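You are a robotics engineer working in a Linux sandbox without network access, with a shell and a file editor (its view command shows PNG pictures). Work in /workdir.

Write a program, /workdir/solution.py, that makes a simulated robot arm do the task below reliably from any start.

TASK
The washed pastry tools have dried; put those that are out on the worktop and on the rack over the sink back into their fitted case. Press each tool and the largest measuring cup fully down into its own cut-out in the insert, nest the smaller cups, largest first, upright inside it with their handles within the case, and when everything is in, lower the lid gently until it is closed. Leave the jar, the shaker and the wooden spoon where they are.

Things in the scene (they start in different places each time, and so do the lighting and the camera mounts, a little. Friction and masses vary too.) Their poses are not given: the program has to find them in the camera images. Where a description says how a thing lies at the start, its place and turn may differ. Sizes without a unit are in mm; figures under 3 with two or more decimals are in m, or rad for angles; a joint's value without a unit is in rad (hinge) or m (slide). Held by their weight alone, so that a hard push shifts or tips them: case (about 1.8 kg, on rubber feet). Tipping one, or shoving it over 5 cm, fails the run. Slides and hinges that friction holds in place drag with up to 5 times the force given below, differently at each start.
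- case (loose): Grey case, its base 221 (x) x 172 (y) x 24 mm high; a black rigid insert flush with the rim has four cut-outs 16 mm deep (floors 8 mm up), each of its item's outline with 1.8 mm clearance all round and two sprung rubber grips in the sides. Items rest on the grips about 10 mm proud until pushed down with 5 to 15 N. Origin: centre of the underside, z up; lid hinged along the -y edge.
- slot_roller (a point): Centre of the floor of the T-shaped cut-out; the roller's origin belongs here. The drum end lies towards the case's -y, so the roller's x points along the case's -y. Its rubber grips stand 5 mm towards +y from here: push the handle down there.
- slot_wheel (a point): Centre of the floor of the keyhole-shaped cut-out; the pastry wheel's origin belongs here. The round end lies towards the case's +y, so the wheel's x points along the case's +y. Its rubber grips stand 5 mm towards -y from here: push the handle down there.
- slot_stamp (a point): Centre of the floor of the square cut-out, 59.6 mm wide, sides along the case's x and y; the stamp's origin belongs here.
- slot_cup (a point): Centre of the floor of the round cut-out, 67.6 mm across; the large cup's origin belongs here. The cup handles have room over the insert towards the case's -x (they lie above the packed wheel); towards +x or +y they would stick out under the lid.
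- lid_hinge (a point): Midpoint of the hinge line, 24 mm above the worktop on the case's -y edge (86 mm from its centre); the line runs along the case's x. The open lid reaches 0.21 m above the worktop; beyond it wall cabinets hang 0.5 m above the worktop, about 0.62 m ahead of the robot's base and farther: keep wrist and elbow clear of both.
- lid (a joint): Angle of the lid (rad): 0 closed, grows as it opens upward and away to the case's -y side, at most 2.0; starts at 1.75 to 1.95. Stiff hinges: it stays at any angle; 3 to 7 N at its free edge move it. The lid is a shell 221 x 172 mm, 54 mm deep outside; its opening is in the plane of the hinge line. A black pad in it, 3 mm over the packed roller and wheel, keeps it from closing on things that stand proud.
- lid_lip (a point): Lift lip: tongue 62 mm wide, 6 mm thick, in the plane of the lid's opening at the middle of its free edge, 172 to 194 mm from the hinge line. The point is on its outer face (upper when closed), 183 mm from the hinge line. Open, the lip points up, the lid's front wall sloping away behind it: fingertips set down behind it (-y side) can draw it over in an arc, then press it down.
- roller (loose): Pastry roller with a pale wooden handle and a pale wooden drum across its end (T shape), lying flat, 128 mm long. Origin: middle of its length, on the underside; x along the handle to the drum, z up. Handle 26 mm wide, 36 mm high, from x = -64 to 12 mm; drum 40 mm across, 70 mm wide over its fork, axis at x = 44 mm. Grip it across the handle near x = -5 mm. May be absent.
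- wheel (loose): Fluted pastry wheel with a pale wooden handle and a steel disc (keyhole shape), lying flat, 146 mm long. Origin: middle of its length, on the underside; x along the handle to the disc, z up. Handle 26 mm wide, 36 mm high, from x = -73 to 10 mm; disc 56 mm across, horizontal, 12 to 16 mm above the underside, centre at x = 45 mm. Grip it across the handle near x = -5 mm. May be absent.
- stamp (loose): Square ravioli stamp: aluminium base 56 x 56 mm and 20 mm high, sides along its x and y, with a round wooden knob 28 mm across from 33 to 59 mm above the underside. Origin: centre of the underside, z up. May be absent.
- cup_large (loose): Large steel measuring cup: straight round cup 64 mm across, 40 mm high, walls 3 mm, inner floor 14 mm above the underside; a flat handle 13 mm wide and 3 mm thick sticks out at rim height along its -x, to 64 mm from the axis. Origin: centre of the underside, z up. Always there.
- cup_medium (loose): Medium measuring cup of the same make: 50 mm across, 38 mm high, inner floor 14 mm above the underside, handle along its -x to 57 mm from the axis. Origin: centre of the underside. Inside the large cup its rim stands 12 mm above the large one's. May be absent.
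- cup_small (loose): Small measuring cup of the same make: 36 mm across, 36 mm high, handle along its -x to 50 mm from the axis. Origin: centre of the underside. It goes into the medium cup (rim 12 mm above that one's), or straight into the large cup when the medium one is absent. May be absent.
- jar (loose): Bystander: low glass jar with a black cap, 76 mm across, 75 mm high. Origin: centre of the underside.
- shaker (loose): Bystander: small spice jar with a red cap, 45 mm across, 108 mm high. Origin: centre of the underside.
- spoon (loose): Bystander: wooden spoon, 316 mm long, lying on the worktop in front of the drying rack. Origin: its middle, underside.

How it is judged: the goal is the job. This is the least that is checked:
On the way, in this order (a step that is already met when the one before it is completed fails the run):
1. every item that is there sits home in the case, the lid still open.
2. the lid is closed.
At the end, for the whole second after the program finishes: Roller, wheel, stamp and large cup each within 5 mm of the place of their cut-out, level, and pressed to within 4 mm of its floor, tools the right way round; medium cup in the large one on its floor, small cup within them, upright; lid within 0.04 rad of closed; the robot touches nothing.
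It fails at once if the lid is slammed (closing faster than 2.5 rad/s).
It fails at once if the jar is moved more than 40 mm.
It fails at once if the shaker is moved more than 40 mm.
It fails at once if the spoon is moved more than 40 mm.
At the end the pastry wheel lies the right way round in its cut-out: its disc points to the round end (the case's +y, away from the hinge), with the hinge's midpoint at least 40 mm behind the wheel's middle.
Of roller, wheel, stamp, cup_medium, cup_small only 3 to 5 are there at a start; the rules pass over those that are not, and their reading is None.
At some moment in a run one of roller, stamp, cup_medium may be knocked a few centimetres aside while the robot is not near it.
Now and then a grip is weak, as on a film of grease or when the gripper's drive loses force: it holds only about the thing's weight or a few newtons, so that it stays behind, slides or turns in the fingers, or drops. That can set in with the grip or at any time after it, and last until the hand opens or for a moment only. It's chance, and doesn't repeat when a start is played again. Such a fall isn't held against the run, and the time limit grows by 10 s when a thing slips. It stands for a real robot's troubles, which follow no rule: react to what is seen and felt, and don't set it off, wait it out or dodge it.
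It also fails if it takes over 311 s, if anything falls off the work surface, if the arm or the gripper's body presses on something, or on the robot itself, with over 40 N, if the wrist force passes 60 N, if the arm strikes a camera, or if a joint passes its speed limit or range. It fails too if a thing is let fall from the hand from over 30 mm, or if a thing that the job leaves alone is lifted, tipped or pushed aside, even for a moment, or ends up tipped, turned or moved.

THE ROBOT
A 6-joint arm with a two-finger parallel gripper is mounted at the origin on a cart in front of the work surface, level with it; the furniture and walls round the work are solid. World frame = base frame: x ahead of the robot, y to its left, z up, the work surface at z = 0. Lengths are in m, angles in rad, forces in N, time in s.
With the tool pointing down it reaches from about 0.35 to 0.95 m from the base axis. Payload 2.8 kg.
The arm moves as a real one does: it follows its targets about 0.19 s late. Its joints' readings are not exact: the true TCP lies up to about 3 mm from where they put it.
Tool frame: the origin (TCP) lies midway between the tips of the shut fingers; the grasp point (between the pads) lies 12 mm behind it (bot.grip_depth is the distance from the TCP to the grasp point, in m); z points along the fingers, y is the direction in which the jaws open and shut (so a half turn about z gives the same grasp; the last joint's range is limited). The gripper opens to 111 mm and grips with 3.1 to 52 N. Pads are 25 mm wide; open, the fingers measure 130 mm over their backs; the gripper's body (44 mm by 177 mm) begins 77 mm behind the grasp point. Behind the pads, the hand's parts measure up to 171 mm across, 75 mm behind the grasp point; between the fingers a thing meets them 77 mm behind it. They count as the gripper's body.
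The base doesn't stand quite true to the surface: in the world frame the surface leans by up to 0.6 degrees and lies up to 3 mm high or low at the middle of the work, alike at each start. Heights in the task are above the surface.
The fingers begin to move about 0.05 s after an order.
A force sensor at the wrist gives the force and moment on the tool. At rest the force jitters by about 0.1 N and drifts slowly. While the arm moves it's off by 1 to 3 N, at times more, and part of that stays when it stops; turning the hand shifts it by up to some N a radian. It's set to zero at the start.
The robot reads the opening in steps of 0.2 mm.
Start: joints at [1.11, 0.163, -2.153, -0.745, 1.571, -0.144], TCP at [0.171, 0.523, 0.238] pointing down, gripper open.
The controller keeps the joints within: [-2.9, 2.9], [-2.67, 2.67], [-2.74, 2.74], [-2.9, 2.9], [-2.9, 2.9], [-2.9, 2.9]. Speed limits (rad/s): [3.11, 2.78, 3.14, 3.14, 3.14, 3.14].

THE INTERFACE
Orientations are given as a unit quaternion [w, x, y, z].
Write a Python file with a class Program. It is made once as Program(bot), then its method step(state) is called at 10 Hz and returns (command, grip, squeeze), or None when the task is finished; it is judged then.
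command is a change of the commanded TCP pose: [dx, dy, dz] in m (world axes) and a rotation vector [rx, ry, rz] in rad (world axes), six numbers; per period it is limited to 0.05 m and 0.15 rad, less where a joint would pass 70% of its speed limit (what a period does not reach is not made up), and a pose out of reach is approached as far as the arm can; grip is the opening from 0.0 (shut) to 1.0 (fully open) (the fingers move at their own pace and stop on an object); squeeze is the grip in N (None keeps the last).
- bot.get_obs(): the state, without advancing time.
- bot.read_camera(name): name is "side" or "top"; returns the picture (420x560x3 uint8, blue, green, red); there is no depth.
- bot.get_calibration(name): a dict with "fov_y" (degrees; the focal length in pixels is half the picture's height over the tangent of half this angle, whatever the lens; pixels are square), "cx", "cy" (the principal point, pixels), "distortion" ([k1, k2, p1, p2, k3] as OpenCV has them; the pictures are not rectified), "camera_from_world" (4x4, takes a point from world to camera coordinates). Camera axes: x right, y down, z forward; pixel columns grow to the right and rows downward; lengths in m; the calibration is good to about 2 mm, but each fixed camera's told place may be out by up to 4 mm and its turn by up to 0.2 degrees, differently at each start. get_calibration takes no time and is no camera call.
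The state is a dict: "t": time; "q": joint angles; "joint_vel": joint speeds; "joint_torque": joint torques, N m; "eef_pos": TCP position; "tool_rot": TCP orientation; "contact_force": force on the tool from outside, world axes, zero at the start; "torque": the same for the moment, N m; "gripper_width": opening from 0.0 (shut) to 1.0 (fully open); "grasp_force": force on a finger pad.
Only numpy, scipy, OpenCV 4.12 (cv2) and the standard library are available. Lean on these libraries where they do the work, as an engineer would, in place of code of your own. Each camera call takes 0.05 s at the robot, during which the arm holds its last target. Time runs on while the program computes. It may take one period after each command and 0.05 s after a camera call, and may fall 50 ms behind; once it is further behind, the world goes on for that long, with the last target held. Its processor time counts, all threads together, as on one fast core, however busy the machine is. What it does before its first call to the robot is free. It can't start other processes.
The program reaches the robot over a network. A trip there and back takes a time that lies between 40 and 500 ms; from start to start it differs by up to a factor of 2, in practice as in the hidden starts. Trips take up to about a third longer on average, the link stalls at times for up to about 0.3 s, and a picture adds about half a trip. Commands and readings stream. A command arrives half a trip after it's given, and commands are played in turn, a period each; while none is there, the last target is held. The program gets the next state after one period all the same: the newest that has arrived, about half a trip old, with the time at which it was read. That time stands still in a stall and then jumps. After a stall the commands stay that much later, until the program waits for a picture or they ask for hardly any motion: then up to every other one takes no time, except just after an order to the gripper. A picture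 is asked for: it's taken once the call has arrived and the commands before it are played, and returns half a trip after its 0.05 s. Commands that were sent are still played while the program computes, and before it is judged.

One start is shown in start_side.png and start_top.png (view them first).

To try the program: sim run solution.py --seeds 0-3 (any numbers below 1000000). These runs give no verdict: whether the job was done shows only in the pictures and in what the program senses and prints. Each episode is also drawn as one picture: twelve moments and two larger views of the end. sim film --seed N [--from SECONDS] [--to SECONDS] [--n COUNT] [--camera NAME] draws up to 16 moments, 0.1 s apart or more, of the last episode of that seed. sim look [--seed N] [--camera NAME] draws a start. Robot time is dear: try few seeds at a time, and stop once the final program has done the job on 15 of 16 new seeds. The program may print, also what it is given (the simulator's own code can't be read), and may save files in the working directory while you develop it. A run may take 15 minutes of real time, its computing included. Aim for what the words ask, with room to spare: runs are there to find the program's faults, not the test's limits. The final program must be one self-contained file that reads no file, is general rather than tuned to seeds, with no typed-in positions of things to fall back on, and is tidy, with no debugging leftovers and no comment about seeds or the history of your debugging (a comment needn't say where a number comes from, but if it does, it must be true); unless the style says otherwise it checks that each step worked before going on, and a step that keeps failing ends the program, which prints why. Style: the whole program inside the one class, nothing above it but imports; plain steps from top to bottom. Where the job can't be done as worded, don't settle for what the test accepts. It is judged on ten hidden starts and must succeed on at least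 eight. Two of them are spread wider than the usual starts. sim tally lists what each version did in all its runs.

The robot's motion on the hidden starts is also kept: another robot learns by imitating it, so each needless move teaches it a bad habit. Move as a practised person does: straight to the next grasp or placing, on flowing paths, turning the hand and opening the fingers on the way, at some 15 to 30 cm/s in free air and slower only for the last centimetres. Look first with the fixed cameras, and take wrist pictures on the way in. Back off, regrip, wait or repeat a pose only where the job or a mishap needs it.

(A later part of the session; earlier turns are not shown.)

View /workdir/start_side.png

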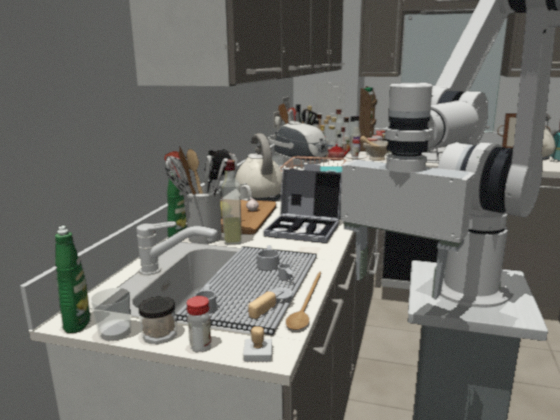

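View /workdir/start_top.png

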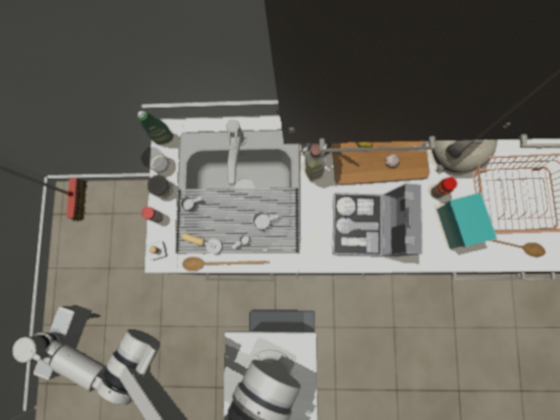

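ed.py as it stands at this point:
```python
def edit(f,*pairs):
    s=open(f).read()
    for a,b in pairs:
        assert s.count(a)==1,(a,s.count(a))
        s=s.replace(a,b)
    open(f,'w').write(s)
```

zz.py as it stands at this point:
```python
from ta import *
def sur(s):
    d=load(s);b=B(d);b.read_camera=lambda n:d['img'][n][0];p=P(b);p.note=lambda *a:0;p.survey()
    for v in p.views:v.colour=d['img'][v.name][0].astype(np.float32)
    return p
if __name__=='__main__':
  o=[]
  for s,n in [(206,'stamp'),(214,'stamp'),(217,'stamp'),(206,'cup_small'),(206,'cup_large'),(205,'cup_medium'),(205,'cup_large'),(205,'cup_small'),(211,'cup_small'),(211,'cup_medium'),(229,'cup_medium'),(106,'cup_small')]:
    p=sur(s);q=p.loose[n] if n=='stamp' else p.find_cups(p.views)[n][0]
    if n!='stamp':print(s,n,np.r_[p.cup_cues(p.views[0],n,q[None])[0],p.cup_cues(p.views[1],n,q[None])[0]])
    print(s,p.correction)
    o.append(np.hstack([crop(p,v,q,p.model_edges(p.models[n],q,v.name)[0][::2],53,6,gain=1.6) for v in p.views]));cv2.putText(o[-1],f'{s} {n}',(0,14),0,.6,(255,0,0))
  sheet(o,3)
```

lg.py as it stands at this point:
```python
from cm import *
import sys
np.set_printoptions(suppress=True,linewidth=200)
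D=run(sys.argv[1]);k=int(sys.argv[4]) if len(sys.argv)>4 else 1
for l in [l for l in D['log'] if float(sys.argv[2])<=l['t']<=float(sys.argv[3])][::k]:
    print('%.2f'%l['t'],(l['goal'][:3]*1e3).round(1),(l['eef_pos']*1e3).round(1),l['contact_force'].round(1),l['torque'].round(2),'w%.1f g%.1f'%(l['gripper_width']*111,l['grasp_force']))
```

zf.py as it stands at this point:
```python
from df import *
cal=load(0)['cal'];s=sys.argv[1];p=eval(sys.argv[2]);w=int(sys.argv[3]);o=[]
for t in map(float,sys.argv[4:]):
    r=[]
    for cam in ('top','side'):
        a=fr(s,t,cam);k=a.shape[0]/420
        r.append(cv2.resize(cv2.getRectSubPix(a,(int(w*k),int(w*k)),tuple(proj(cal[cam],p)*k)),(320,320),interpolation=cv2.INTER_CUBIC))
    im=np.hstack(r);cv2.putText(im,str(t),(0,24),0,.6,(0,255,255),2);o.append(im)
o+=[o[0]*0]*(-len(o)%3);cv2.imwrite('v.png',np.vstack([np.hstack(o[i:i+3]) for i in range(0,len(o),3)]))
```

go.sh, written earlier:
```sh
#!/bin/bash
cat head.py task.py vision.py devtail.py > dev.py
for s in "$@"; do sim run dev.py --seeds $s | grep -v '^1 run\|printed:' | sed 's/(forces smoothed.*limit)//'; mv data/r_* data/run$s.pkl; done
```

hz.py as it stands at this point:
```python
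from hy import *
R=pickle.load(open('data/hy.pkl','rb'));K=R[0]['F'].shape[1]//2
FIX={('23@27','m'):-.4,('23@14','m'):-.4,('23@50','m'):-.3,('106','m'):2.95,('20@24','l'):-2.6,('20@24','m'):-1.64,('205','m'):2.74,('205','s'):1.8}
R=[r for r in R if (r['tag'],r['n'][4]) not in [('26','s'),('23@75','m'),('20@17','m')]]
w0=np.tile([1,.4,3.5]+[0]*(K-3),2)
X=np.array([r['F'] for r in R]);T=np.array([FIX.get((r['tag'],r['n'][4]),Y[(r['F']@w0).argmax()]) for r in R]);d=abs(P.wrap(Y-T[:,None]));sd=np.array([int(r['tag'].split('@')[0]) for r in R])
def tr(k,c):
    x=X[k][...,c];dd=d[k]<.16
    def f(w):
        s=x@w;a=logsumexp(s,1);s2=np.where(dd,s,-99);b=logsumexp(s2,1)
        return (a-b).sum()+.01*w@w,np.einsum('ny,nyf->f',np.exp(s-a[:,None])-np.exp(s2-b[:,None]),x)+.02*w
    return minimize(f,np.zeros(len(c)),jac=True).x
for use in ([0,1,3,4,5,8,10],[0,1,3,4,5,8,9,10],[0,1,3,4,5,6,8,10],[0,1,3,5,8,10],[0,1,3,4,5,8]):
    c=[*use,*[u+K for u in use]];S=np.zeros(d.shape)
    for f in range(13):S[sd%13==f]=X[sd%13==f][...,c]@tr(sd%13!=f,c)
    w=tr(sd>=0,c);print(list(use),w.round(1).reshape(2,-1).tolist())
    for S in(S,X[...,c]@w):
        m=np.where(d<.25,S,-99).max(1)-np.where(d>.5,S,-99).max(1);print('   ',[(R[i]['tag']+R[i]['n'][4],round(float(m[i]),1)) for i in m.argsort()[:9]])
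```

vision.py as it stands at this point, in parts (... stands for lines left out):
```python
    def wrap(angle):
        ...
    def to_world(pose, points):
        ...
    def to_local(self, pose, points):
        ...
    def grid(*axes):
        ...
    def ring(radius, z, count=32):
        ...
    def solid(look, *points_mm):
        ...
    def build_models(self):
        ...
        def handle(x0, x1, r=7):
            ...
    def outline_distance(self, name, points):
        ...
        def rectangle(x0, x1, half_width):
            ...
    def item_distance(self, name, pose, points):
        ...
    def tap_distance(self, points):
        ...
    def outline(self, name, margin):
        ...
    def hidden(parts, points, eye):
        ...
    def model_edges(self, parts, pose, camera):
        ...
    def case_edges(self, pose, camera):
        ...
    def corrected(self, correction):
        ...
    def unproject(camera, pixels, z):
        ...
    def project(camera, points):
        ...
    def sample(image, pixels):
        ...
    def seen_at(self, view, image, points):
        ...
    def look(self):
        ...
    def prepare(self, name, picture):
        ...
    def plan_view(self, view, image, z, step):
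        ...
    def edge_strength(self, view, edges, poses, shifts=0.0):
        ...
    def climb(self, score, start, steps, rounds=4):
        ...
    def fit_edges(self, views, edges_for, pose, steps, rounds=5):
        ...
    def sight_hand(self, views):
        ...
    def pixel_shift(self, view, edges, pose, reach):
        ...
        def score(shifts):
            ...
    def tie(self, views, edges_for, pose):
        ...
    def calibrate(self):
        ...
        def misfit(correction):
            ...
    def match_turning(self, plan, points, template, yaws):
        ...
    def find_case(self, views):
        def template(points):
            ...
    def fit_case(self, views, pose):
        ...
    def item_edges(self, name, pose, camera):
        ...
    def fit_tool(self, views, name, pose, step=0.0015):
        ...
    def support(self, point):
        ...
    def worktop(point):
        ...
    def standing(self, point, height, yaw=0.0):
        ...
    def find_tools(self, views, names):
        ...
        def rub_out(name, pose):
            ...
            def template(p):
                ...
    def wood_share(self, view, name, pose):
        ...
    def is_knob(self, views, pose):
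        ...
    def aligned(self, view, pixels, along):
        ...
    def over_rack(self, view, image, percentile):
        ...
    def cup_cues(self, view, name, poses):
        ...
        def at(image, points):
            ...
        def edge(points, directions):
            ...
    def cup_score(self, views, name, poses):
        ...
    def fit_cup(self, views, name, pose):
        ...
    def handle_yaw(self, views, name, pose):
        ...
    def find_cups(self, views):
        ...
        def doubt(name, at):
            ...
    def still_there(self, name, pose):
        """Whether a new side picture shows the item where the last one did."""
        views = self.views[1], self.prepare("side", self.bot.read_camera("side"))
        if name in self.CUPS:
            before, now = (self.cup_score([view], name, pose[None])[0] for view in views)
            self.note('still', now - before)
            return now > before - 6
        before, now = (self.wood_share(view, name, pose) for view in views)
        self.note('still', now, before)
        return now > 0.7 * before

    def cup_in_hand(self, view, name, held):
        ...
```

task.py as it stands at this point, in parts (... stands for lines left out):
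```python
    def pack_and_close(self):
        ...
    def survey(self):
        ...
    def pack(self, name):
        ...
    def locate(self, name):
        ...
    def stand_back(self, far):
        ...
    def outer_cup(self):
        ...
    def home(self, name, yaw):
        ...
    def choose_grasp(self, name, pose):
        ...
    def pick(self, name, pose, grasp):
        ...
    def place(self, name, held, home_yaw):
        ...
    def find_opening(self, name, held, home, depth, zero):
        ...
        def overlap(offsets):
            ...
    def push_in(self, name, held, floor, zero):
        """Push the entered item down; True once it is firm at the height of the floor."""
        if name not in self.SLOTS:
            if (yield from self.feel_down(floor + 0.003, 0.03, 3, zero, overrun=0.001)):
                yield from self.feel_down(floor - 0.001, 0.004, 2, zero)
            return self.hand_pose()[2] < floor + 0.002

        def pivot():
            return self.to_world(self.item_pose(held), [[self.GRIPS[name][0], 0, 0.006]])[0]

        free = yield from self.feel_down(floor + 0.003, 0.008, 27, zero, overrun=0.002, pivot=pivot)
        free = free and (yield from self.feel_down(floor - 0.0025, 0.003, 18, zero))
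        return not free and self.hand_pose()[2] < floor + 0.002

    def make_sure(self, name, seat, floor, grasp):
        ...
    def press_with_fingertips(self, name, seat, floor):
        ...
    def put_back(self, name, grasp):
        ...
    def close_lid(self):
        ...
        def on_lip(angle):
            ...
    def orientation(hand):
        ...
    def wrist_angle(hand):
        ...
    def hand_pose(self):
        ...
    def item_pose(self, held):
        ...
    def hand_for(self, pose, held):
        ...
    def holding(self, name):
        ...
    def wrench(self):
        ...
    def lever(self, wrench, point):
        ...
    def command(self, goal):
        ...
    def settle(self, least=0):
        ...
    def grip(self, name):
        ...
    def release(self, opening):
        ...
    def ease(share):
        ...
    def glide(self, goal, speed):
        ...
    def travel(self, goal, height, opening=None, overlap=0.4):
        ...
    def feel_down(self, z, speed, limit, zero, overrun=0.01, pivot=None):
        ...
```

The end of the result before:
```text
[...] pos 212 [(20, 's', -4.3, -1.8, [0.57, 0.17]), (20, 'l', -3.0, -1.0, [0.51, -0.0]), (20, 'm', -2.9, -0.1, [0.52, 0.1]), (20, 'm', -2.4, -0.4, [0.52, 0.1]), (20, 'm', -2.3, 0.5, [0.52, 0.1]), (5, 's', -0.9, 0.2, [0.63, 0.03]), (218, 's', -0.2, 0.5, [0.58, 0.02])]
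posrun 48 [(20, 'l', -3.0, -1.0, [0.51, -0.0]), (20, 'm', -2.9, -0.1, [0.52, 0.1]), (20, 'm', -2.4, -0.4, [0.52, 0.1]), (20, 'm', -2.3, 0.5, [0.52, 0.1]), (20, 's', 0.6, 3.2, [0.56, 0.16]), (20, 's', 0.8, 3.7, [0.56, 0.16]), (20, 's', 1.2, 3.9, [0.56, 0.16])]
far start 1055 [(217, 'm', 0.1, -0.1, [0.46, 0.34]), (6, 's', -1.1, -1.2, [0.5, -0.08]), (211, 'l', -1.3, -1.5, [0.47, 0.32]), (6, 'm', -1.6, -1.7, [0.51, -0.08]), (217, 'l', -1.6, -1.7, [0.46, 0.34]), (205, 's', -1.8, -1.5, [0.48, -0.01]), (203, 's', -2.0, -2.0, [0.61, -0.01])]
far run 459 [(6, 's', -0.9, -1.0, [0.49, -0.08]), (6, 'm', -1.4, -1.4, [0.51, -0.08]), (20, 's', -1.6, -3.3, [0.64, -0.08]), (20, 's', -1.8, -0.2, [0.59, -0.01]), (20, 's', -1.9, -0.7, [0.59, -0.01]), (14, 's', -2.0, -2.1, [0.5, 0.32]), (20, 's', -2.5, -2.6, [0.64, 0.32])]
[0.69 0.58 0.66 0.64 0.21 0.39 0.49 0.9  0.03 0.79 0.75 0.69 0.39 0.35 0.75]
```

```bash
cd /workdir && python3 - <<'E'
from ed import edit
edit('vision.py',
('''[3.2, 4.0, 3.3, 6.3, 5.7], "side": [-2.9, -2.6, 3.2, -0.6, 4.5, 2.4, 3.5, 0.1, 0.8]''','''[3.5, 4.4, 2.7, 6.5, 5.7], "side": [-3.6, -2.6, 3.3, -1.9, 4.9, 2.7, 3.7, 0.6, 1.1]'''),
("- 11.6 - 50 *","- 12.3 - 54 *"))
E
python3 - <<'E'
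from zz import *
from multiprocessing import Pool
LAB=pickle.load(open('data/cups3.pkl','rb'))[1];H={(r['tag'],r['n']):r['q'] for r in pickle.load(open('data/hy.pkl','rb'))}
def job(s):
    p=sur(s);return [(s,n[4],round(float(sc),1),n in LAB[s],(q-H[str(s),n]) if (str(s),n) in H else np.zeros(4)) for n,(q,sc) in p.find_cups(p.views).items()],[n for n in p.loose if n in p.TOOLS]
with Pool(4) as pl:A=pl.map(job,list(LAB))
R=sum([a[0] for a in A],[]);print([len(a[1])+len(LAB[s])-1 for a,s in zip(A,LAB)])
print('pos',[r[:3] for r in sorted(R,key=lambda r:r[2]) if r[3]][:10]);print('neg',[r[:3] for r in sorted(R,key=lambda r:-r[2]) if not r[3]][:10])
d=np.array([r[4] for r in R if r[3]]);print(d[:,:2].mean(0)*1e3,d[:,:2].std(0)*1e3)
for r in R:
    if r[3] and (abs(P.wrap(r[4][3]))>.2 or np.linalg.norm(r[4][:2])>.003):print(r[:3],r[4]*[1e3,1e3,0,1])
for s in (7,10,11,14,20,23,25):
    p,F,D=replay(s);print(s,list(LAB[s]))
    for V,st,a in F:
        if (st['eef_pos'][1]<-.15 and st['grasp_force']<1):
            p.camera=p.corrected(F[-1][2]['corr']);p.case=F[-1][2]['case'];p.packed=a['packed']
            f=p.find_cups(V);print('  %5.1f'%st['t'],*['%s %5.1f (%.0f %.0f %.1f)'%(n[4],f[n][1],*f[n][0][:2]*1e3,f[n][0][3]) for n in p.CUPS if n in f])
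E
```

```text
[5, 3, 4, 3, 4, 3, 5, 4, 4, 5, 4, 3, 5, 5, 3, 3, 5, 3, 4, 5, 3, 4, 3, 3, 3, 3, 3, 3, 5, 4, 3, 3, 4, 5, 5, 3, 3, 5, 3, 4, 5, 5, 5, 3, 5, 5, 5, 5, 4, 4, 3, 3, 4, 5, 3, 4, 3, 3, 3, 5, 4, 4, 3, 4, 5]
pos [(5, 's', 0.2), (218, 's', 0.4), (211, 's', 1.3), (205, 'l', 1.4), (7, 's', 1.5), (206, 's', 1.6), (229, 'm', 1.9), (19, 'm', 2.1), (11, 's', 2.4), (0, 's', 2.5)]
neg [(203, 'm', -1.9), (8, 'm', -2.3), (3, 's', -2.7), (228, 's', -2.9), (21, 'm', -3.3), (23, 's', -3.4), (1, 'm', -3.8), (217, 's', -4.0), (14, 'm', -4.1), (11, 'm', -4.2)]
[-0.01  0.06] [0.62 0.58]
(106, 'm', 4.3) [0.   0.19 0.   4.2 ]
(106, 'l', 2.9) [ 5.02 -1.12  0.   -0.05]
(205, 'm', 5.9) [0.38 0.94 0.   4.7 ]
(205, 's', 3.2) [-0.38  0.   -0.    0.85]
7 ['cup_large', 'cup_small']
   18.9 l  10.0 (479 56 0.2) m  -3.5 (498 5 2.6) s   5.8 (620 66 0.7)
   30.8 l   9.7 (481 57 0.2) m  -4.5 (503 5 -1.9) s   5.8 (620 65 0.7)
   49.0 l   9.8 (481 57 0.2) m  -4.1 (503 5 -1.9) s   5.4 (620 65 0.7)
   61.6 m  -7.4 (608 9 -2.8) s   5.4 (620 65 0.7)
10 ['cup_large', 'cup_small']
   23.6 l   6.5 (607 269 -2.1) m  -4.0 (476 11 1.3) s  11.1 (610 81 0.9)
   36.4 l   6.8 (607 269 -2.1) m  -5.6 (466 4 -0.4) s  10.8 (610 81 0.9)
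   50.0 l   7.3 (607 269 -2.1) m  -6.1 (531 -4 -2.2) s  10.7 (610 81 0.9)
   75.9 m  -5.0 (590 292 -2.7) s  11.5 (610 81 0.9)
11 ['cup_large', 'cup_small']
   47.3 l   3.6 (603 -45 -2.6) m  -4.2 (514 -0 2.5) s   3.1 (550 150 -3.0)
   61.5 l   5.6 (603 -45 -2.6) m  -6.1 (519 311 1.3) s   3.1 (550 150 -3.0)
   75.6 m  -5.7 (583 -175 -0.8) s   2.9 (551 150 -3.0)
14 ['cup_large', 'cup_small']
   19.8 l   8.7 (541 293 -0.3) m  -5.5 (573 217 0.8) s   7.0 (555 93 1.1)
   33.8 l  10.3 (541 290 -0.4) m  -5.6 (468 9 -2.0) s   9.7 (555 93 1.1)
   48.1 m  -5.9 (452 304 -2.9) s   9.7 (555 93 1.1)
20 ['cup_large', 'cup_medium', 'cup_small']
   17.1 l  -0.8 (514 -5 -2.5) m   0.0 (515 96 -1.7) s   3.4 (564 163 -2.0)
   24.8 l   6.3 (511 -1 -2.4) m  -0.2 (518 98 -1.6) s   3.6 (563 164 -2.0)
   38.2 m  -0.6 (516 98 -1.7) s   2.9 (564 163 -2.0)
   59.8 s   3.4 (563 164 -2.0)
23 ['cup_large', 'cup_medium']
   14.8 l   3.5 (612 254 -2.7) m   2.3 (615 45 -0.4) s  -2.8 (599 9 0.4)
   27.0 l   3.8 (612 254 -2.7) m   3.0 (615 45 -0.5) s  -5.0 (640 314 0.7)
   50.2 m   1.9 (580 -12 -0.4) s  -4.5 (640 314 2.9)
   75.8 m  -0.3 (613 -27 -0.7) s  -4.4 (524 289 -2.6)
   85.0 s  -5.6 (641 314 2.9)
25 ['cup_large', 'cup_medium']
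   14.2 l   7.4 (504 81 1.2) m   5.1 (569 18 -2.6)
   27.2 l   7.7 (504 81 1.2) m   5.6 (569 17 -2.6) s  -6.7 (588 -14 -0.6)
   40.0 m   6.3 (569 17 -2.6) s  -5.4 (619 21 -0.4)
   52.5 s  -4.4 (570 -16 -1.5)
```

```bash
cd /workdir && python3 - <<'E'
from ed import edit
edit('vision.py',("before - 6","before - 7"))
edit('task.py',("""            if (yield from self.feel_down(floor + 0.003, 0.03, 3, zero, overrun=0.001)):
                yield from self.feel_down(floor - 0.001, 0.004, 2, zero)
""","""            if (yield from self.feel_down(floor + 0.003, 0.03, 4.5, zero, overrun=0.001)):
                yield from self.feel_down(floor - 0.001, 0.004, 3, zero)
"""))
E
./go.sh 104 107 205 229 | grep -v 'width\| case \|lid 2\|drawn'
```

```text
seed 104: ran (90.47 s, 2.62 s of it while the program computed)
  peaks : {'wrist_N': 33.03, 'joint_speed': 0.47}
    0.3 knob 0.035780586 1.1145086
    0.3 roller [0.521 0.11  0.014 6.02 ] [ 0.517  0.111  0.034 -0.263  0.   ]
    3.3 still 0.981476 0.9798473
    5.2 held [  3.004  -2.388 -22.313] 6.283185307179586
    10.8 caught [0. 0. 0. 0.] 3.7 [-54.803 -12.341   0.   ] [-0.299 -0.371  7.871]
    16.0 seat True True [ 2.433 -1.497 -0.305] [-14.664   7.031  27.793]
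    16 s: the roller is packed
    16.5 wheel [0.459 0.291 0.014 3.244] [0.464 0.292 0.034 0.103 0.   ]
    20.9 held [ -6.287  -0.701 -21.347] 3.141592653589793
    29.7 seat True True [ 0.223 -1.261  0.539] [-13.443   8.617  23.869]
    30 s: the wheel is packed
    30.2 cups {'cup_large': 12.3, 'cup_small': 8.0, 'cup_medium': 7.1}
    30.2 cup_large [ 0.556  0.195  0.015 -0.242] [ 0.556  0.195  0.037 -0.242  0.   ]
    34.7 held [ -0.363  -0.169 -23.398] 0.0
    38.3 slide [-0.25]
    43.1 seat True True [ 1.168 -0.17  -0.245] [-9.523  5.332 22.077]
    44 s: the cup_large is packed
    43.7 cups {'cup_medium': 7.2, 'cup_small': 6.5}
    43.7 cup_medium [ 0.604  0.289  0.015 -3.042] [0.604 0.289 0.043 0.35  0.   ]
    46.6 still -4.214239777533093
    48.0 held [ -0.567   0.011 -29.01 ] -3.391592653589793
    56.1 seat True False [0.326 0.413 2.887] [-1.264 -0.391  6.141]
    56 s: the cup_medium did not seat firmly
    61 s: the cup_medium is packed
    61.0 cups {'cup_small': 6.2}
    61.0 cup_small [ 0.541 -0.023  0.014 -1.592] [ 0.541 -0.023  0.041 -1.592  0.   ]
    64.5 held [  0.342  -0.96  -28.421] 0.0
    66 s: the cup_small slipped from the fingers
    65.7 FAILED
    67.9 cups {'cup_small': 9.1}
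    67.9 cup_small [ 0.537 -0.023  0.014 -1.592] [ 0.537 -0.023  0.041 -1.592  0.   ]
    70.4 held [  0.073  -1.361 -29.164] 0.0
    74.8 caught [0. 0. 0. 0.] 3.7 [27.389 12.508  0.   ] [-0.361  1.064  8.014]
    78.9 seat True True [-2.135 -1.597  0.01 ] [-1.157  0.847  7.977]
    79 s: the cup_small is packed
    87.9 lid down -1.7686368670097319e-06 [-9.567  6.17  16.857  1.277  2.14   0.002]
    89 s: the lid is closed
seed 107: ran (117.19 s, 2.56 s of it while the program computed)
  peaks : {'wrist_N': 26.06, 'joint_speed': 0.32}
    0.2 knob 0.9989154 0.0
    0.2 stamp [ 0.465  0.404 -0.002  1.3  ] [0.465 0.404 0.032 1.3   0.   ]
    2.5 still 0.9892658 0.99887407
    4.1 held [ -3.125   1.59  -36.249] -0.0025288116178119324
    13.9 seat True True [ 0.577 -0.023 -0.305] [-8.117  6.926 23.004]
    14 s: the stamp is packed
    14.3 roller [0.456 0.016 0.014 4.584] [0.456 0.021 0.034 1.443 0.   ]
    16.7 still 0.9865502 0.9866475
    18.4 held [ -5.494   0.203 -21.433] 3.141592653589793
    25.6 seat True False [ 0.804 -0.419  2.181] [-6.742  6.761 18.584]
    26 s: the roller did not seat firmly
    33.2 proud -0.000762736672721552
    33 s: the roller is packed
    33.4 wheel [0.542 0.163 0.014 4.262] [0.544 0.169 0.034 1.12  0.   ]
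    37.7 held [ -6.978   0.039 -21.697] 3.141592653589793
    44.4 caught [0. 0. 0. 0.] 4.7 [ 5.066 10.174  0.   ] [-3.394  0.423  7.193]
    46.3 caught [ 0.818 -2.135  0.    -2.465] 0.3 [ 12.321 -10.127   0.   ] [-3.976  2.186 15.375]
    48.8 caught [-0.099  2.368 -0.     0.391] 3.4 [ 3.668 15.827  0.   ] [ 4.585 -0.243  6.34 ]
    60.5 seat True False [-0.302 -0.797  2.432] [-4.668  7.148 21.412]
    61 s: the wheel did not seat firmly
    68.4 proud -0.0006308226421750385
    69 s: the wheel is packed
    68.7 cups {'cup_large': 10.2, 'cup_medium': 8.1, 'cup_small': 7.0}
    68.7 cup_large [0.561 0.039 0.014 0.358] [0.561 0.039 0.036 0.358 0.   ]
    73.2 held [ -0.949  -0.117 -23.888] 0.0
    76.4 slide [2.625]
    80.7 seat True True [ 0.165  0.951 -0.425] [ 0.026  5.135 19.149]
    81 s: the cup_large is packed
    81.2 cups {'cup_medium': 8.2, 'cup_small': 6.4}
    81.2 cup_medium [0.603 0.288 0.015 2.358] [ 0.603  0.288  0.043 -0.783  0.   ]
    84.5 still 0.04908157798665158
    85.8 held [  0.06   -0.5   -29.116] 3.141592653589793
    93.3 seat True True [ 0.491  0.254 -0.515] [-1.568  0.137  8.206]
    94 s: the cup_medium is packed
    93.7 cups {'cup_small': 6.9}
    93.7 cup_small [ 0.476  0.153  0.014 -0.142] [ 0.476  0.153  0.041 -0.142  0.   ]
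    98.8 held [ -0.73   -0.512 -28.5  ] 0.0
    106.0 seat True True [ 0.599  0.053 -0.223] [-1.106  0.84   9.033]
    106 s: the cup_small is packed
    114.8 lid down -0.00041021324621554056 [-7.214  6.709 19.07   1.401  1.401  0.021]
    116 s: the lid is closed
seed 205: ran (55.5 s, 2.86 s of it while the program computed)
  peaks : {'wrist_N': 25.98, 'joint_speed': 0.24}
    0.3 knob 1.0 0.0
    0.3 stamp [ 0.451  0.401 -0.002  1.265] [0.451 0.401 0.032 1.265 0.   ]
    3.0 still 1.0001571 1.0001501
    5.0 held [ -3.92    1.128 -36.268] 0.0021103237145150278
    11.9 caught [0. 0. 0. 0.] 3.2 [  0.655 -23.638   0.   ] [-3.112  1.444  9.449]
    16.9 seat True True [-1.278  0.104 -0.039] [-8.111  5.133 23.649]
    17 s: the stamp is packed
    17.4 MOVED roller [ 0.035 -0.041  0.     0.203]
    17.4 roller [0.569 0.211 0.015 4.169] [0.571 0.215 0.035 1.028 0.   ]
    20.3 still 0.9856804 0.9854645
    22 s: the fingers missed the roller
    22.0 FAILED
    24.8 roller [0.566 0.212 0.015 4.194] [0.569 0.217 0.035 1.052 0.   ]
    26.3 still 0.9851952 0.98469293
    28 s: the fingers missed the roller
    28.0 FAILED
    30.8 roller [0.564 0.213 0.015 4.207] [0.566 0.218 0.035 1.065 0.   ]
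    32.2 still 0.9872182 0.9865807
    34 s: the fingers missed the roller
    33.8 FAILED
    36.6 roller [0.561 0.215 0.015 4.218] [0.564 0.219 0.035 1.077 0.   ]
    37.9 still 0.9861704 0.9857684
    40 s: the fingers missed the roller
    39.7 FAILED
    42.4 roller [0.559 0.216 0.015 4.228] [0.562 0.22  0.035 1.087 0.   ]
    43.8 still 0.98658437 0.9866464
    45 s: the fingers missed the roller
    45.4 FAILED
    48.3 roller [0.557 0.217 0.015 4.238] [0.559 0.221 0.035 1.096 0.   ]
    49.7 still 0.9870661 0.98652506
    51 s: the fingers missed the roller
    51.4 FAILED
    54 s: stopped, the roller could not be packed in six tries
seed 229: ran (89.58 s, 1.99 s of it while the program computed)
  peaks : {'wrist_N': 27.9, 'joint_speed': 0.58}
    0.2 knob 0.9999878 0.18268764
    0.2 stamp [ 0.556  0.414 -0.001  0.344] [0.556 0.414 0.033 1.915 0.   ]
    2.7 still 0.99999106 0.99999064
    4.4 held [ -0.905   2.503 -36.12 ] -1.5637747965249207
    13.9 seat True True [-0.131 -0.568 -0.466] [-7.212  4.773 22.898]
    14 s: the stamp is packed
    14.3 roller [ 0.552 -0.011  0.014  2.061] [ 0.554 -0.016  0.034  2.061  0.   ]
    16.4 still 0.9636249 0.96320635
    18.1 held [  3.966  -0.257 -20.919] 0.0
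    28.0 seat True True [ 0.648 -0.441 -0.498] [-10.844   8.611  25.055]
    28 s: the roller is packed
    28.5 wheel [0.551 0.22  0.015 4.611] [ 0.552  0.226  0.035 -1.672  0.   ]
    32.8 held [  6.501  -0.383 -21.313] 6.283185307179586
    42.5 seat True True [ 0.454 -0.856  0.029] [-11.463   4.973  22.373]
    43 s: the wheel is packed
    43.0 cups {'cup_small': 11.0, 'cup_large': 10.3, 'cup_medium': 2.5}
    43.0 cup_large [0.518 0.118 0.014 1.058] [0.518 0.118 0.036 1.058 0.   ]
    47.2 held [ -1.165   0.694 -24.113] 0.0
    50.5 slide [1.25]
    54.7 seat True True [ 0.314  0.544 -0.334] [-0.657  6.441 25.447]
    55 s: the cup_large is packed
    55.2 cups {'cup_small': 9.8, 'cup_medium': 1.6}
    55.2 cup_medium [0.488 0.272 0.014 1.208] [0.488 0.272 0.042 1.208 0.   ]
    58.2 still 0.14935973970031036
    59.8 held [ -0.343   0.043 -28.727] 0.0
    66.8 seat True True [ 0.291  0.329 -0.045] [-0.883  0.88   7.105]
    67 s: the cup_medium is packed
    67.3 cups {'cup_small': 10.0}
    67.3 cup_small [0.61  0.074 0.015 2.258] [ 0.611  0.074  0.043 -0.383 -0.2  ]
    70.7 held [ -2.409  -0.925 -30.692] 2.641592653589793
    78.1 seat True True [ 0.411  0.241 -0.652] [-0.881  1.145  8.275]
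    78 s: the cup_small is packed
    86.9 lid down -0.0002841320656269686 [-10.212   4.945  18.895   1.009   2.046   0.008]
    88 s: the lid is closed
```

```bash
cd /workdir && python3 lg.py 205 21 22.2 1; echo; python3 lg.py 107 24 26.2; echo;python3 lg.py 107 43 46.6;echo; python3 lg.py 107 50 61 3;echo; python3 lg.py 104 54.8 56.6; python3 zf.py 205 [.57,.21,.03] 70 17 21.5 22 24.7 27.9 54
```

View /workdir/v.png

```text
21.20 [571.3 214.9  34.6] [570.1 215.1  43.2] [0.6 0.3 0.2] [-0.01 -0.04  0.  ] w50.0 g0.0
21.30 [571.3 214.9  34.6] [568.8 214.8  36.3] [ 0.3 -0.6 -0.4] [-0.02  0.02  0.  ] w50.0 g0.0
21.40 [571.3 214.9  34.6] [569.9 215.1  35.5] [ 0.2 -0.6 -0.4] [ 0.01 -0.01 -0.01] w50.0 g0.0
21.49 [571.3 214.9  34.6] [570.5 215.2  35.5] [-0.1 -0.1 -0. ] [ 0.01 -0.   -0.  ] w46.6 g0.0
21.59 [571.3 214.9  34.6] [571.5 215.4  36. ] [ 0.7 -0.  -0.4] [-0.04 -0.08 -0.01] w35.6 g0.2
21.70 [571.3 214.9  34.6] [571.9 215.5  36. ] [-0.9 -0.2  2.6] [-0.04  0.22  0.01] w32.1 g16.9
21.80 [571.9 215.5  39. ] [571.9 215.5  36. ] [-1.4 -0.8  4.7] [-0.06  0.36  0.03] w32.1 g16.9
21.89 [571.9 215.5  39. ] [571.9 215.6  36. ] [-1.6 -0.6  6.1] [-0.07  0.41  0.05] w32.1 g17.2
22.00 [571.9 215.5  43.7] [572.  215.5  35.9] [ 0.3 -0.5  0.3] [-0.03 -0.03  0.01] w36.3 g0.0
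22.10 [571.9 215.5  56. ] [572.  215.5  35.9] [ 0.3 -0.2  0.2] [-0.03  0.    0.03] w46.6 g0.0
22.20 [571.9 215.5  72.9] [571.3 215.4  35.6] [ 0.4 -0.6  0.1] [-0.03 -0.    0.01] w49.5 g0.0

24.07 [ 426.  -365.3   33.6] [ 426.2 -364.9   36.7] [ 0.7  0.1 -0.9] [0.   0.04 0.02] w25.9 g30.0
24.18 [ 426.  -365.3   32.8] [ 426.2 -365.    36.2] [-0.2  0.5  1.6] [0.04 0.18 0.03] w25.9 g30.0
24.27 [ 426.  -365.3   32. ] [ 426.2 -365.    35.6] [-1.9  1.5  5.9] [0.16 0.5  0.03] w25.9 g30.0
24.38 [ 426.  -365.3   31.2] [ 426.3 -365.1   35.1] [-2.7  1.9 10.5] [0.36 0.77 0.06] w25.9 g30.0
24.48 [ 425.9 -365.3   30.4] [ 426.5 -365.3   34.5] [-2.5  1.7  9.1] [0.42 0.72 0.01] w25.9 g30.0
24.57 [ 425.9 -365.3   29.6] [ 426.6 -365.5   33.7] [-1.5  1.1  6.7] [0.21 0.47 0.04] w25.9 g30.0
24.68 [ 425.9 -365.3   28.8] [ 426.7 -365.6   33.1] [-1.5  0.9  7.4] [0.2  0.48 0.05] w25.9 g30.0
24.77 [ 425.9 -365.3   28.5] [ 426.8 -365.7   32.3] [-2.5  1.   8.5] [0.17 0.65 0.06] w25.9 g30.0
24.88 [ 425.9 -365.3   28.2] [ 426.7 -365.7   31.6] [-2.5  0.2  7.2] [-0.03  0.75  0.04] w25.9 g30.0
24.98 [ 425.8 -365.3   27.9] [ 426.7 -365.6   30.7] [-3.1 -0.5  8.5] [-0.12  0.75  0.03] w25.9 g30.0
25.07 [ 425.8 -365.3   27.6] [ 426.6 -365.6   30.2] [-2.3 -0.3  7.4] [-0.21  0.59  0.03] w25.9 g30.0
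25.18 [ 425.7 -365.3   27.3] [ 426.7 -365.6   29.8] [-3.   1.2  9.2] [0.05 0.7  0.03] w25.9 g30.0
25.28 [ 425.7 -365.3   27. ] [ 426.7 -365.5   29.6] [-2.7  1.9  9.9] [0.12 0.61 0.03] w25.9 g30.0
25.38 [ 425.5 -365.2   26.7] [ 426.8 -365.6   29.5] [-4.8  5.1 13. ] [0.71 0.98 0.04] w25.9 g30.0
25.48 [ 425.5 -365.2   30.4] [ 426.9 -365.7   29.4] [-6.4  8.3 17.9] [1.31 1.33 0.03] w25.9 g30.0
25.58 [ 426.8 -365.7   32.2] [ 426.8 -365.7   29.2] [-6.4  7.3 17.3] [1.02 1.33 0.04] w25.9 g30.0
25.68 [ 426.8 -365.7   32.2] [ 426.8 -365.7   29.1] [-6.5  7.6 17.6] [1.07 1.37 0.02] w25.9 g30.0
25.77 [ 426.8 -365.7   38. ] [ 426.8 -365.6   29. ] [0.9 0.3 0.7] [-0.03 -0.01  0.02] w32.3 g0.0
25.88 [ 426.8 -365.7   50.9] [ 425.9 -364.6   28.5] [ 0.   0.5 -0.7] [0.01 0.01 0.01] w35.6 g0.0
25.98 [ 426.8 -365.7   63.7] [ 425.9 -364.6   30.6] [0.2 1.1 0.2] [0.01 0.02 0.03] w36.0 g0.0
26.08 [ 426.8 -365.7   69.6] [ 426.1 -364.9   36.7] [ 0.7  0.7 -1.5] [-0.01  0.03  0.04] w36.0 g0.0
26.18 [ 426.8 -365.7   69.6] [ 427.  -365.8   47. ] [-0.9  2.1 -0.4] [-0.02  0.01  0.04] w36.0 g0.0

43.00 [ 483.5 -369.8   42. ] [ 483.6 -369.7   44.4] [ 0.   0.5 -1.2] [-0.03  0.01 -0.01] w25.9 g30.0
43.11 [ 483.5 -369.8   41.5] [ 483.6 -369.7   43.8] [ 0.2  0.3 -1.5] [-0.01  0.03 -0.02] w25.9 g30.0
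43.20 [ 483.5 -369.8   41. ] [ 483.5 -369.6   43.3] [ 0.4  0.5 -1.6] [-0.01  0.02 -0.02] w25.9 g30.0
43.30 [ 483.5 -369.8   40.5] [ 483.5 -369.6   42.7] [ 0.4  0.2 -1.3] [-0.    0.02 -0.02] w25.9 g30.0
43.40 [ 483.5 -369.8   40. ] [ 483.4 -369.5   42.2] [ 0.3  0.6 -1.1] [-0.02  0.02 -0.03] w25.9 g30.0
43.50 [ 483.5 -369.8   39.5] [ 483.4 -369.5   41.7] [ 0.4  0.3 -1.4] [ 0.    0.02 -0.04] w25.9 g30.0
43.60 [ 483.5 -369.8   39. ] [ 483.3 -369.5   41.1] [ 0.4  0.4 -1. ] [ 0.    0.02 -0.04] w25.9 g30.0
43.71 [ 483.5 -369.8   38.5] [ 483.3 -369.4   40.5] [ 0.6  0.5 -1.6] [ 0.01  0.01 -0.02] w25.9 g30.0
43.80 [ 483.5 -369.8   38. ] [ 483.3 -369.3   40. ] [ 0.3  1.  -1.7] [ 0.01 -0.   -0.03] w25.9 g30.0
43.90 [ 483.5 -369.8   37.5] [ 483.6 -369.7   39.8] [ 0.4  0.3 -1.8] [ 0.02  0.07 -0.02] w25.9 g30.0
44.00 [ 483.5 -369.8   37. ] [ 483.7 -369.9   39.5] [-0.7  0.8  0.5] [ 0.14  0.19 -0.  ] w25.9 g30.0
44.10 [ 483.5 -369.8   40.1] [ 483.8 -369.9   39.1] [-1.8  1.1  2.5] [0.18 0.44 0.  ] w25.9 g30.0
44.20 [ 483.5 -369.8   46.5] [ 483.8 -369.9   38.8] [-3.7  1.3  5.1] [0.22 0.75 0.  ] w25.9 g30.0
44.30 [ 483.5 -369.8   46.5] [ 483.7 -369.9   38.6] [-3.5  0.9  5.7] [ 0.16  0.81 -0.  ] w25.9 g30.0
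44.40 [ 485.6 -369.1   45.5] [ 483.7 -369.9   38.8] [-3.6  1.2  0.7] [ 0.21  0.82 -0.01] w25.9 g30.0
44.50 [ 485.6 -369.1   45.5] [ 483.5 -369.6   40.8] [ 0.8 -0.2 -1.7] [-0.01  0.03 -0.03] w25.9 g30.0
44.60 [ 485.6 -369.1   45.5] [ 484.1 -370.2   44.8] [-0.4  0.6 -1.9] [-0.05 -0.01 -0.02] w25.9 g30.0
44.67 [ 485.6 -369.1   45.5] [ 484.1 -370.2   45.8] [ 0.1  0.3 -1.6] [-0.04 -0.02  0.  ] w25.9 g30.0
44.80 [ 485.6 -369.1   45.5] [ 483.8 -369.9   45.4] [ 0.2  0.5 -2.2] [-0.    0.04 -0.03] w25.9 g30.0
44.90 [ 485.6 -369.1   45.5] [ 484.3 -370.4   45.8] [ 1.1  0.3 -1.6] [-0.05  0.   -0.02] w25.9 g30.0
45.00 [ 485.6 -369.1   45. ] [ 484.3 -370.4   45.8] [ 0.8  0.4 -1.6] [-0.05 -0.   -0.03] w25.9 g30.0
45.10 [ 485.6 -369.1   44.5] [ 484.7 -369.8   45.7] [ 0.2  0.3 -1.3] [-0.03  0.02 -0.02] w25.9 g30.0
45.20 [ 485.6 -369.1   44. ] [ 485.2 -369.1   45.7] [ 0.5  0.1 -1.5] [-0.04 -0.01 -0.02] w25.9 g30.0
45.30 [ 485.6 -369.1   43.5] [ 485.5 -368.8   45.7] [ 0.5  0.1 -1.7] [-0.01 -0.   -0.02] w25.9 g30.0
45.40 [ 485.6 -369.1   43. ] [ 485.6 -368.7   45.7] [-0.2  0.2 -1.8] [-0.03  0.   -0.  ] w25.9 g30.0
45.50 [ 485.6 -369.1   42.5] [ 485.6 -368.6   45.7] [ 0.3  0.  -1.8] [-0.03  0.02 -0.01] w25.9 g30.0
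45.60 [ 485.6 -369.1   42. ] [ 485.6 -368.6   45.7] [ 0.2 -0.1 -1.9] [-0.03  0.01 -0.02] w25.9 g30.0
45.70 [ 485.6 -369.1   41.5] [ 485.6 -368.6   45.7] [ 0.4  0.3 -1.7] [-0.03  0.01 -0.01] w25.9 g30.0
45.80 [ 485.6 -369.1   41. ] [ 486.1 -369.1   45.5] [ 0.7  0.2 -1.3] [-0.04 -0.01 -0.02] w25.9 g30.0
45.90 [ 485.6 -369.1   40.5] [ 486.1 -369.    44.1] [ 0.3  0.3 -1.3] [-0.03 -0.   -0.03] w25.9 g30.0
46.00 [ 485.6 -369.1   44.4] [ 486.3 -369.2   43.4] [-2.3  1.1  8.2] [0.38 0.43 0.04] w25.9 g30.0
46.11 [ 485.6 -369.1   46.5] [ 486.5 -369.4   43.2] [-4.2  2.6 13.5] [0.76 0.73 0.07] w25.9 g30.0
46.20 [ 485.6 -369.1   46.5] [ 486.5 -369.4   43.1] [-4.1  2.8 13.3] [0.77 0.72 0.08] w25.9 g30.0
46.30 [ 483.3 -369.5   46. ] [ 486.4 -369.4   43.1] [-4.1  2.7 13.9] [0.76 0.73 0.06] w25.9 g30.0
46.41 [ 481.1 -369.9   45.5] [ 486.5 -369.3   43.6] [ 0.3 -0.1  1.2] [-0.03 -0.12 -0.01] w25.9 g30.0
46.50 [ 481.1 -369.9   45.5] [ 486.1 -369.    44. ] [-0.1  0.6 -2.3] [ 0.01  0.04 -0.  ] w25.9 g30.0
46.60 [ 481.1 -369.9   45.5] [ 486.6 -369.4   45.8] [ 0.2  1.1 -1.8] [-0.02  0.01 -0.03] w25.9 g30.0

50.00 [ 483.1 -367.7   43.5] [ 483.  -367.    45.9] [-0.   0.3 -2. ] [-0.03 -0.01 -0.  ] w25.9 g30.0
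50.30 [ 483.1 -367.7   42. ] [ 483.1 -367.    45.9] [ 0.1  0.2 -1.9] [-0.03 -0.02 -0.01] w25.9 g30.0
50.61 [ 483.1 -367.7   40.5] [ 482.7 -366.7   42.7] [-0.3  0.7 -1.2] [-0.02  0.01 -0.02] w25.9 g30.0
50.91 [ 483.1 -367.7   39. ] [ 482.5 -366.7   40.8] [-0.  -0.1 -0.9] [-0.01  0.   -0.01] w25.9 g30.0
51.20 [ 483.1 -367.7   37.5] [ 483.2 -367.4   39.8] [ 0.2  0.4 -1.6] [-0.03  0.01 -0.  ] w25.9 g30.0
51.50 [ 483.1 -367.7   35.7] [ 483.3 -367.4   38.4] [-1.   0.9  0.6] [ 0.05  0.27 -0.02] w25.9 g30.0
51.80 [ 482.9 -367.7   33.3] [ 483.4 -367.7   37.2] [-4.3  1.4  6.8] [ 0.1   0.96 -0.03] w25.9 g30.0
52.10 [ 482.7 -367.7   30.9] [ 483.7 -368.    35.3] [-3.3  1.6  9.2] [0.24 0.74 0.01] w25.9 g30.0
52.40 [ 482.1 -368.3   29.3] [ 483.9 -368.4   33.4] [-7.1 -0.  13.2] [0.24 1.32 0.03] w25.9 g30.0
52.70 [ 481.  -369.2   29.1] [ 483.8 -368.8   32. ] [-7.9 -3.5 12.8] [-0.42  1.45  0.02] w25.9 g30.0
53.00 [ 479.9 -370.2   29.4] [ 483.8 -368.8   31.7] [-7.8 -3.9 13.7] [-0.49  1.46 -0.  ] w25.9 g30.0
53.30 [ 479.  -371.3   29.2] [ 483.8 -368.8   31.8] [-7.5 -2.9 11.2] [-0.31  1.49 -0.07] w25.9 g30.0
53.60 [ 478.1 -372.3   29. ] [ 483.8 -368.8   31.8] [-7.  -3.  10.8] [-0.38  1.35 -0.11] w25.9 g30.0
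53.90 [ 477.4 -372.8   29.3] [ 483.6 -369.    31.7] [-4.3  6.6 10.2] [1.55 0.8  0.11] w25.9 g30.0
54.20 [ 477.3 -372.1   28.4] [ 483.4 -369.2   31.6] [-2.8  8.3  6.6] [1.86 0.49 0.11] w25.9 g30.0
54.50 [ 477.1 -371.8   27.9] [ 483.5 -369.4   31.4] [-3.9  6.8 10. ] [1.61 0.74 0.18] w25.9 g30.0
54.80 [ 476.4 -372.3   28.2] [ 483.6 -369.6   31.1] [-6.6  5.9 11.5] [1.45 1.24 0.18] w25.9 g30.0
55.10 [ 475.9 -372.4   28.1] [ 483.4 -369.8   31. ] [-3.3  8.4  7. ] [1.92 0.63 0.18] w25.9 g30.0
55.41 [ 475.9 -372.3   28. ] [ 483.2 -370.    31. ] [-2.1  8.2  4.3] [1.9  0.39 0.14] w25.9 g30.0
55.70 [ 475.8 -372.2   27.9] [ 483.2 -370.    31. ] [-2.3  8.2  4. ] [1.88 0.36 0.15] w25.9 g30.0
56.00 [ 475.8 -371.8   27.4] [ 483.2 -370.    31. ] [-2.   8.1  4.3] [1.91 0.37 0.12] w25.9 g30.0
56.30 [ 475.7 -372.    27.7] [ 483.2 -370.1   30.9] [-2.5  8.8  8.6] [2.07 0.48 0.16] w25.9 g30.0
56.60 [ 475.5 -372.1   28. ] [ 483.2 -370.1   30.9] [-2.5  8.8  8.3] [2.06 0.5  0.15] w25.9 g30.0
56.90 [ 475.5 -371.9   27.9] [ 483.2 -370.    30.9] [-2.6  8.9  8.7] [2.07 0.51 0.14] w25.9 g30.0
57.20 [ 475.3 -371.7   27.8] [ 483.3 -370.1   31. ] [-2.4  8.9  8.6] [2.05 0.49 0.16] w25.9 g30.0
57.50 [ 475.2 -371.9   28.1] [ 483.2 -370.    30.9] [-2.3  8.7  8.4] [2.06 0.51 0.16] w25.9 g30.0
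57.81 [ 475.1 -372.3   28.4] [ 483.1 -370.    30.9] [-1.3  6.1  9.2] [1.55 0.21 0.11] w25.9 g30.0
58.10 [ 475.  -372.5   28.3] [ 483.1 -369.9   30.9] [-1.3  6.7  9.1] [1.53 0.2  0.1 ] w25.9 g30.0
58.40 [ 475.  -371.7   27.4] [ 482.9 -370.2   30.8] [-1.1  9.6  6.2] [2.16 0.13 0.12] w25.9 g30.0
58.70 [ 475.  -371.4   27.1] [ 482.8 -370.1   30.8] [-0.9  9.6  6.2] [2.16 0.15 0.1 ] w25.9 g30.0
59.01 [ 474.8 -371.6   27.4] [ 482.7 -370.1   30.9] [0.  6.8 5.7] [ 1.6  -0.1   0.08] w25.9 g30.0
59.30 [ 474.8 -371.2   26.5] [ 482.6 -370.    30.9] [0.6 6.  4.8] [ 1.4  -0.19  0.04] w25.9 g30.0
59.60 [ 474.8 -370.7   25.6] [ 482.7 -370.1   30.8] [-0.5  7.9  9.9] [1.82 0.14 0.07] w25.9 g30.0
59.90 [ 474.7 -370.6   25.1] [ 482.8 -370.4   30.4] [-2.3  4.6 10.6] [1.19 0.38 0.14] w25.9 g30.0
60.20 [ 474.7 -370.3   24.2] [ 483.  -370.6   30.2] [-2.8  3.7 10.8] [0.98 0.52 0.15] w25.9 g30.1
60.51 [ 483.2 -370.6   32.9] [ 483.2 -370.6   29.9] [-4.8  7.6 19.9] [1.67 0.93 0.23] w25.9 g30.1
60.81 [ 483.2 -370.6   51.4] [ 480.3 -367.9   27.9] [ 0.9  0.6 -0.6] [ 0.03  0.05 -0.05] w35.4 g0.0

54.82 [ 586.8 -238.2   53.8] [ 588.  -238.3   65.2] [-0.1  0.5 -0.6] [-0.02 -0.   -0.01] w48.4 g18.0
54.91 [ 586.8 -238.2   53.5] [ 587.8 -238.2   62.3] [-0.4 -0.1 -1.4] [ 0.01  0.02 -0.  ] w48.4 g18.0
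55.01 [ 586.8 -238.2   53.2] [ 587.6 -238.1   58.9] [-0.1 -0.1 -1.1] [ 0.01 -0.01  0.02] w48.4 g18.0
55.11 [ 586.8 -238.2   52.9] [ 586.8 -237.6   55.6] [ 0.3  0.5 -0.2] [ 0.02 -0.01  0.01] w48.4 g18.0
55.21 [ 586.8 -238.2   52.6] [ 586.6 -237.5   54.1] [-0.2  0.1 -1. ] [-0.    0.    0.01] w48.4 g18.0
55.31 [ 586.8 -238.2   52.3] [ 586.8 -237.6   54.1] [-0.4 -0.1 -1. ] [-0.01 -0.    0.  ] w48.4 g18.0
55.41 [ 586.8 -238.2   52. ] [ 586.9 -237.7   54.1] [-0.2 -0.3 -0.7] [ 0.   -0.01 -0.01] w48.4 g18.0
55.51 [ 586.8 -238.2   51.7] [ 586.9 -237.7   53.8] [-0.4 -0.4 -0.7] [-0.01 -0.01 -0.01] w48.4 g18.0
55.61 [ 586.8 -238.2   51.4] [ 586.9 -237.7   53.4] [-0.4  0.1 -0.6] [0.02 0.   0.01] w48.4 g18.0
55.71 [ 586.8 -238.2   51.1] [ 586.8 -237.6   52.9] [-0.4 -0.5 -0.7] [-0.01  0.01  0.02] w48.4 g18.0
55.81 [ 586.8 -238.2   50.8] [ 586.8 -237.6   52.6] [-0.5 -0.2 -0.5] [-0.01  0.02  0.01] w48.4 g18.0
55.91 [ 586.8 -238.2   50.5] [ 586.9 -237.7   52.4] [-0.6  0.3  1. ] [0.01 0.04 0.  ] w48.4 g18.0
56.02 [ 586.8 -238.2   53.3] [ 587.  -237.7   52.3] [-1.  -0.   2.9] [0.   0.09 0.02] w48.4 g18.0
56.11 [ 587.1 -237.7   55.2] [ 587.1 -237.7   52.2] [-1.3  0.3  5.3] [ 0.04  0.17 -0.01] w48.4 g18.0
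56.21 [ 587.1 -237.7   55.2] [ 587.2 -237.9   52.1] [-1.7  0.6  8. ] [ 0.13  0.24 -0.01] w48.4 g18.0
56.31 [ 587.1 -237.7   55.2] [ 587.3 -237.9   52.1] [-1.7  0.7  8.4] [0.13 0.27 0.01] w48.4 g18.0
56.41 [ 587.1 -237.7   55.2] [ 587.2 -237.8   52. ] [-0.4 -0.2 -0.6] [0.02 0.03 0.01] w55.0 g0.0
56.51 [ 587.1 -237.7   55.2] [ 586.7 -237.6   51.5] [0.1 0.3 0.1] [-0.   -0.01  0.02] w59.5 g0.0
```

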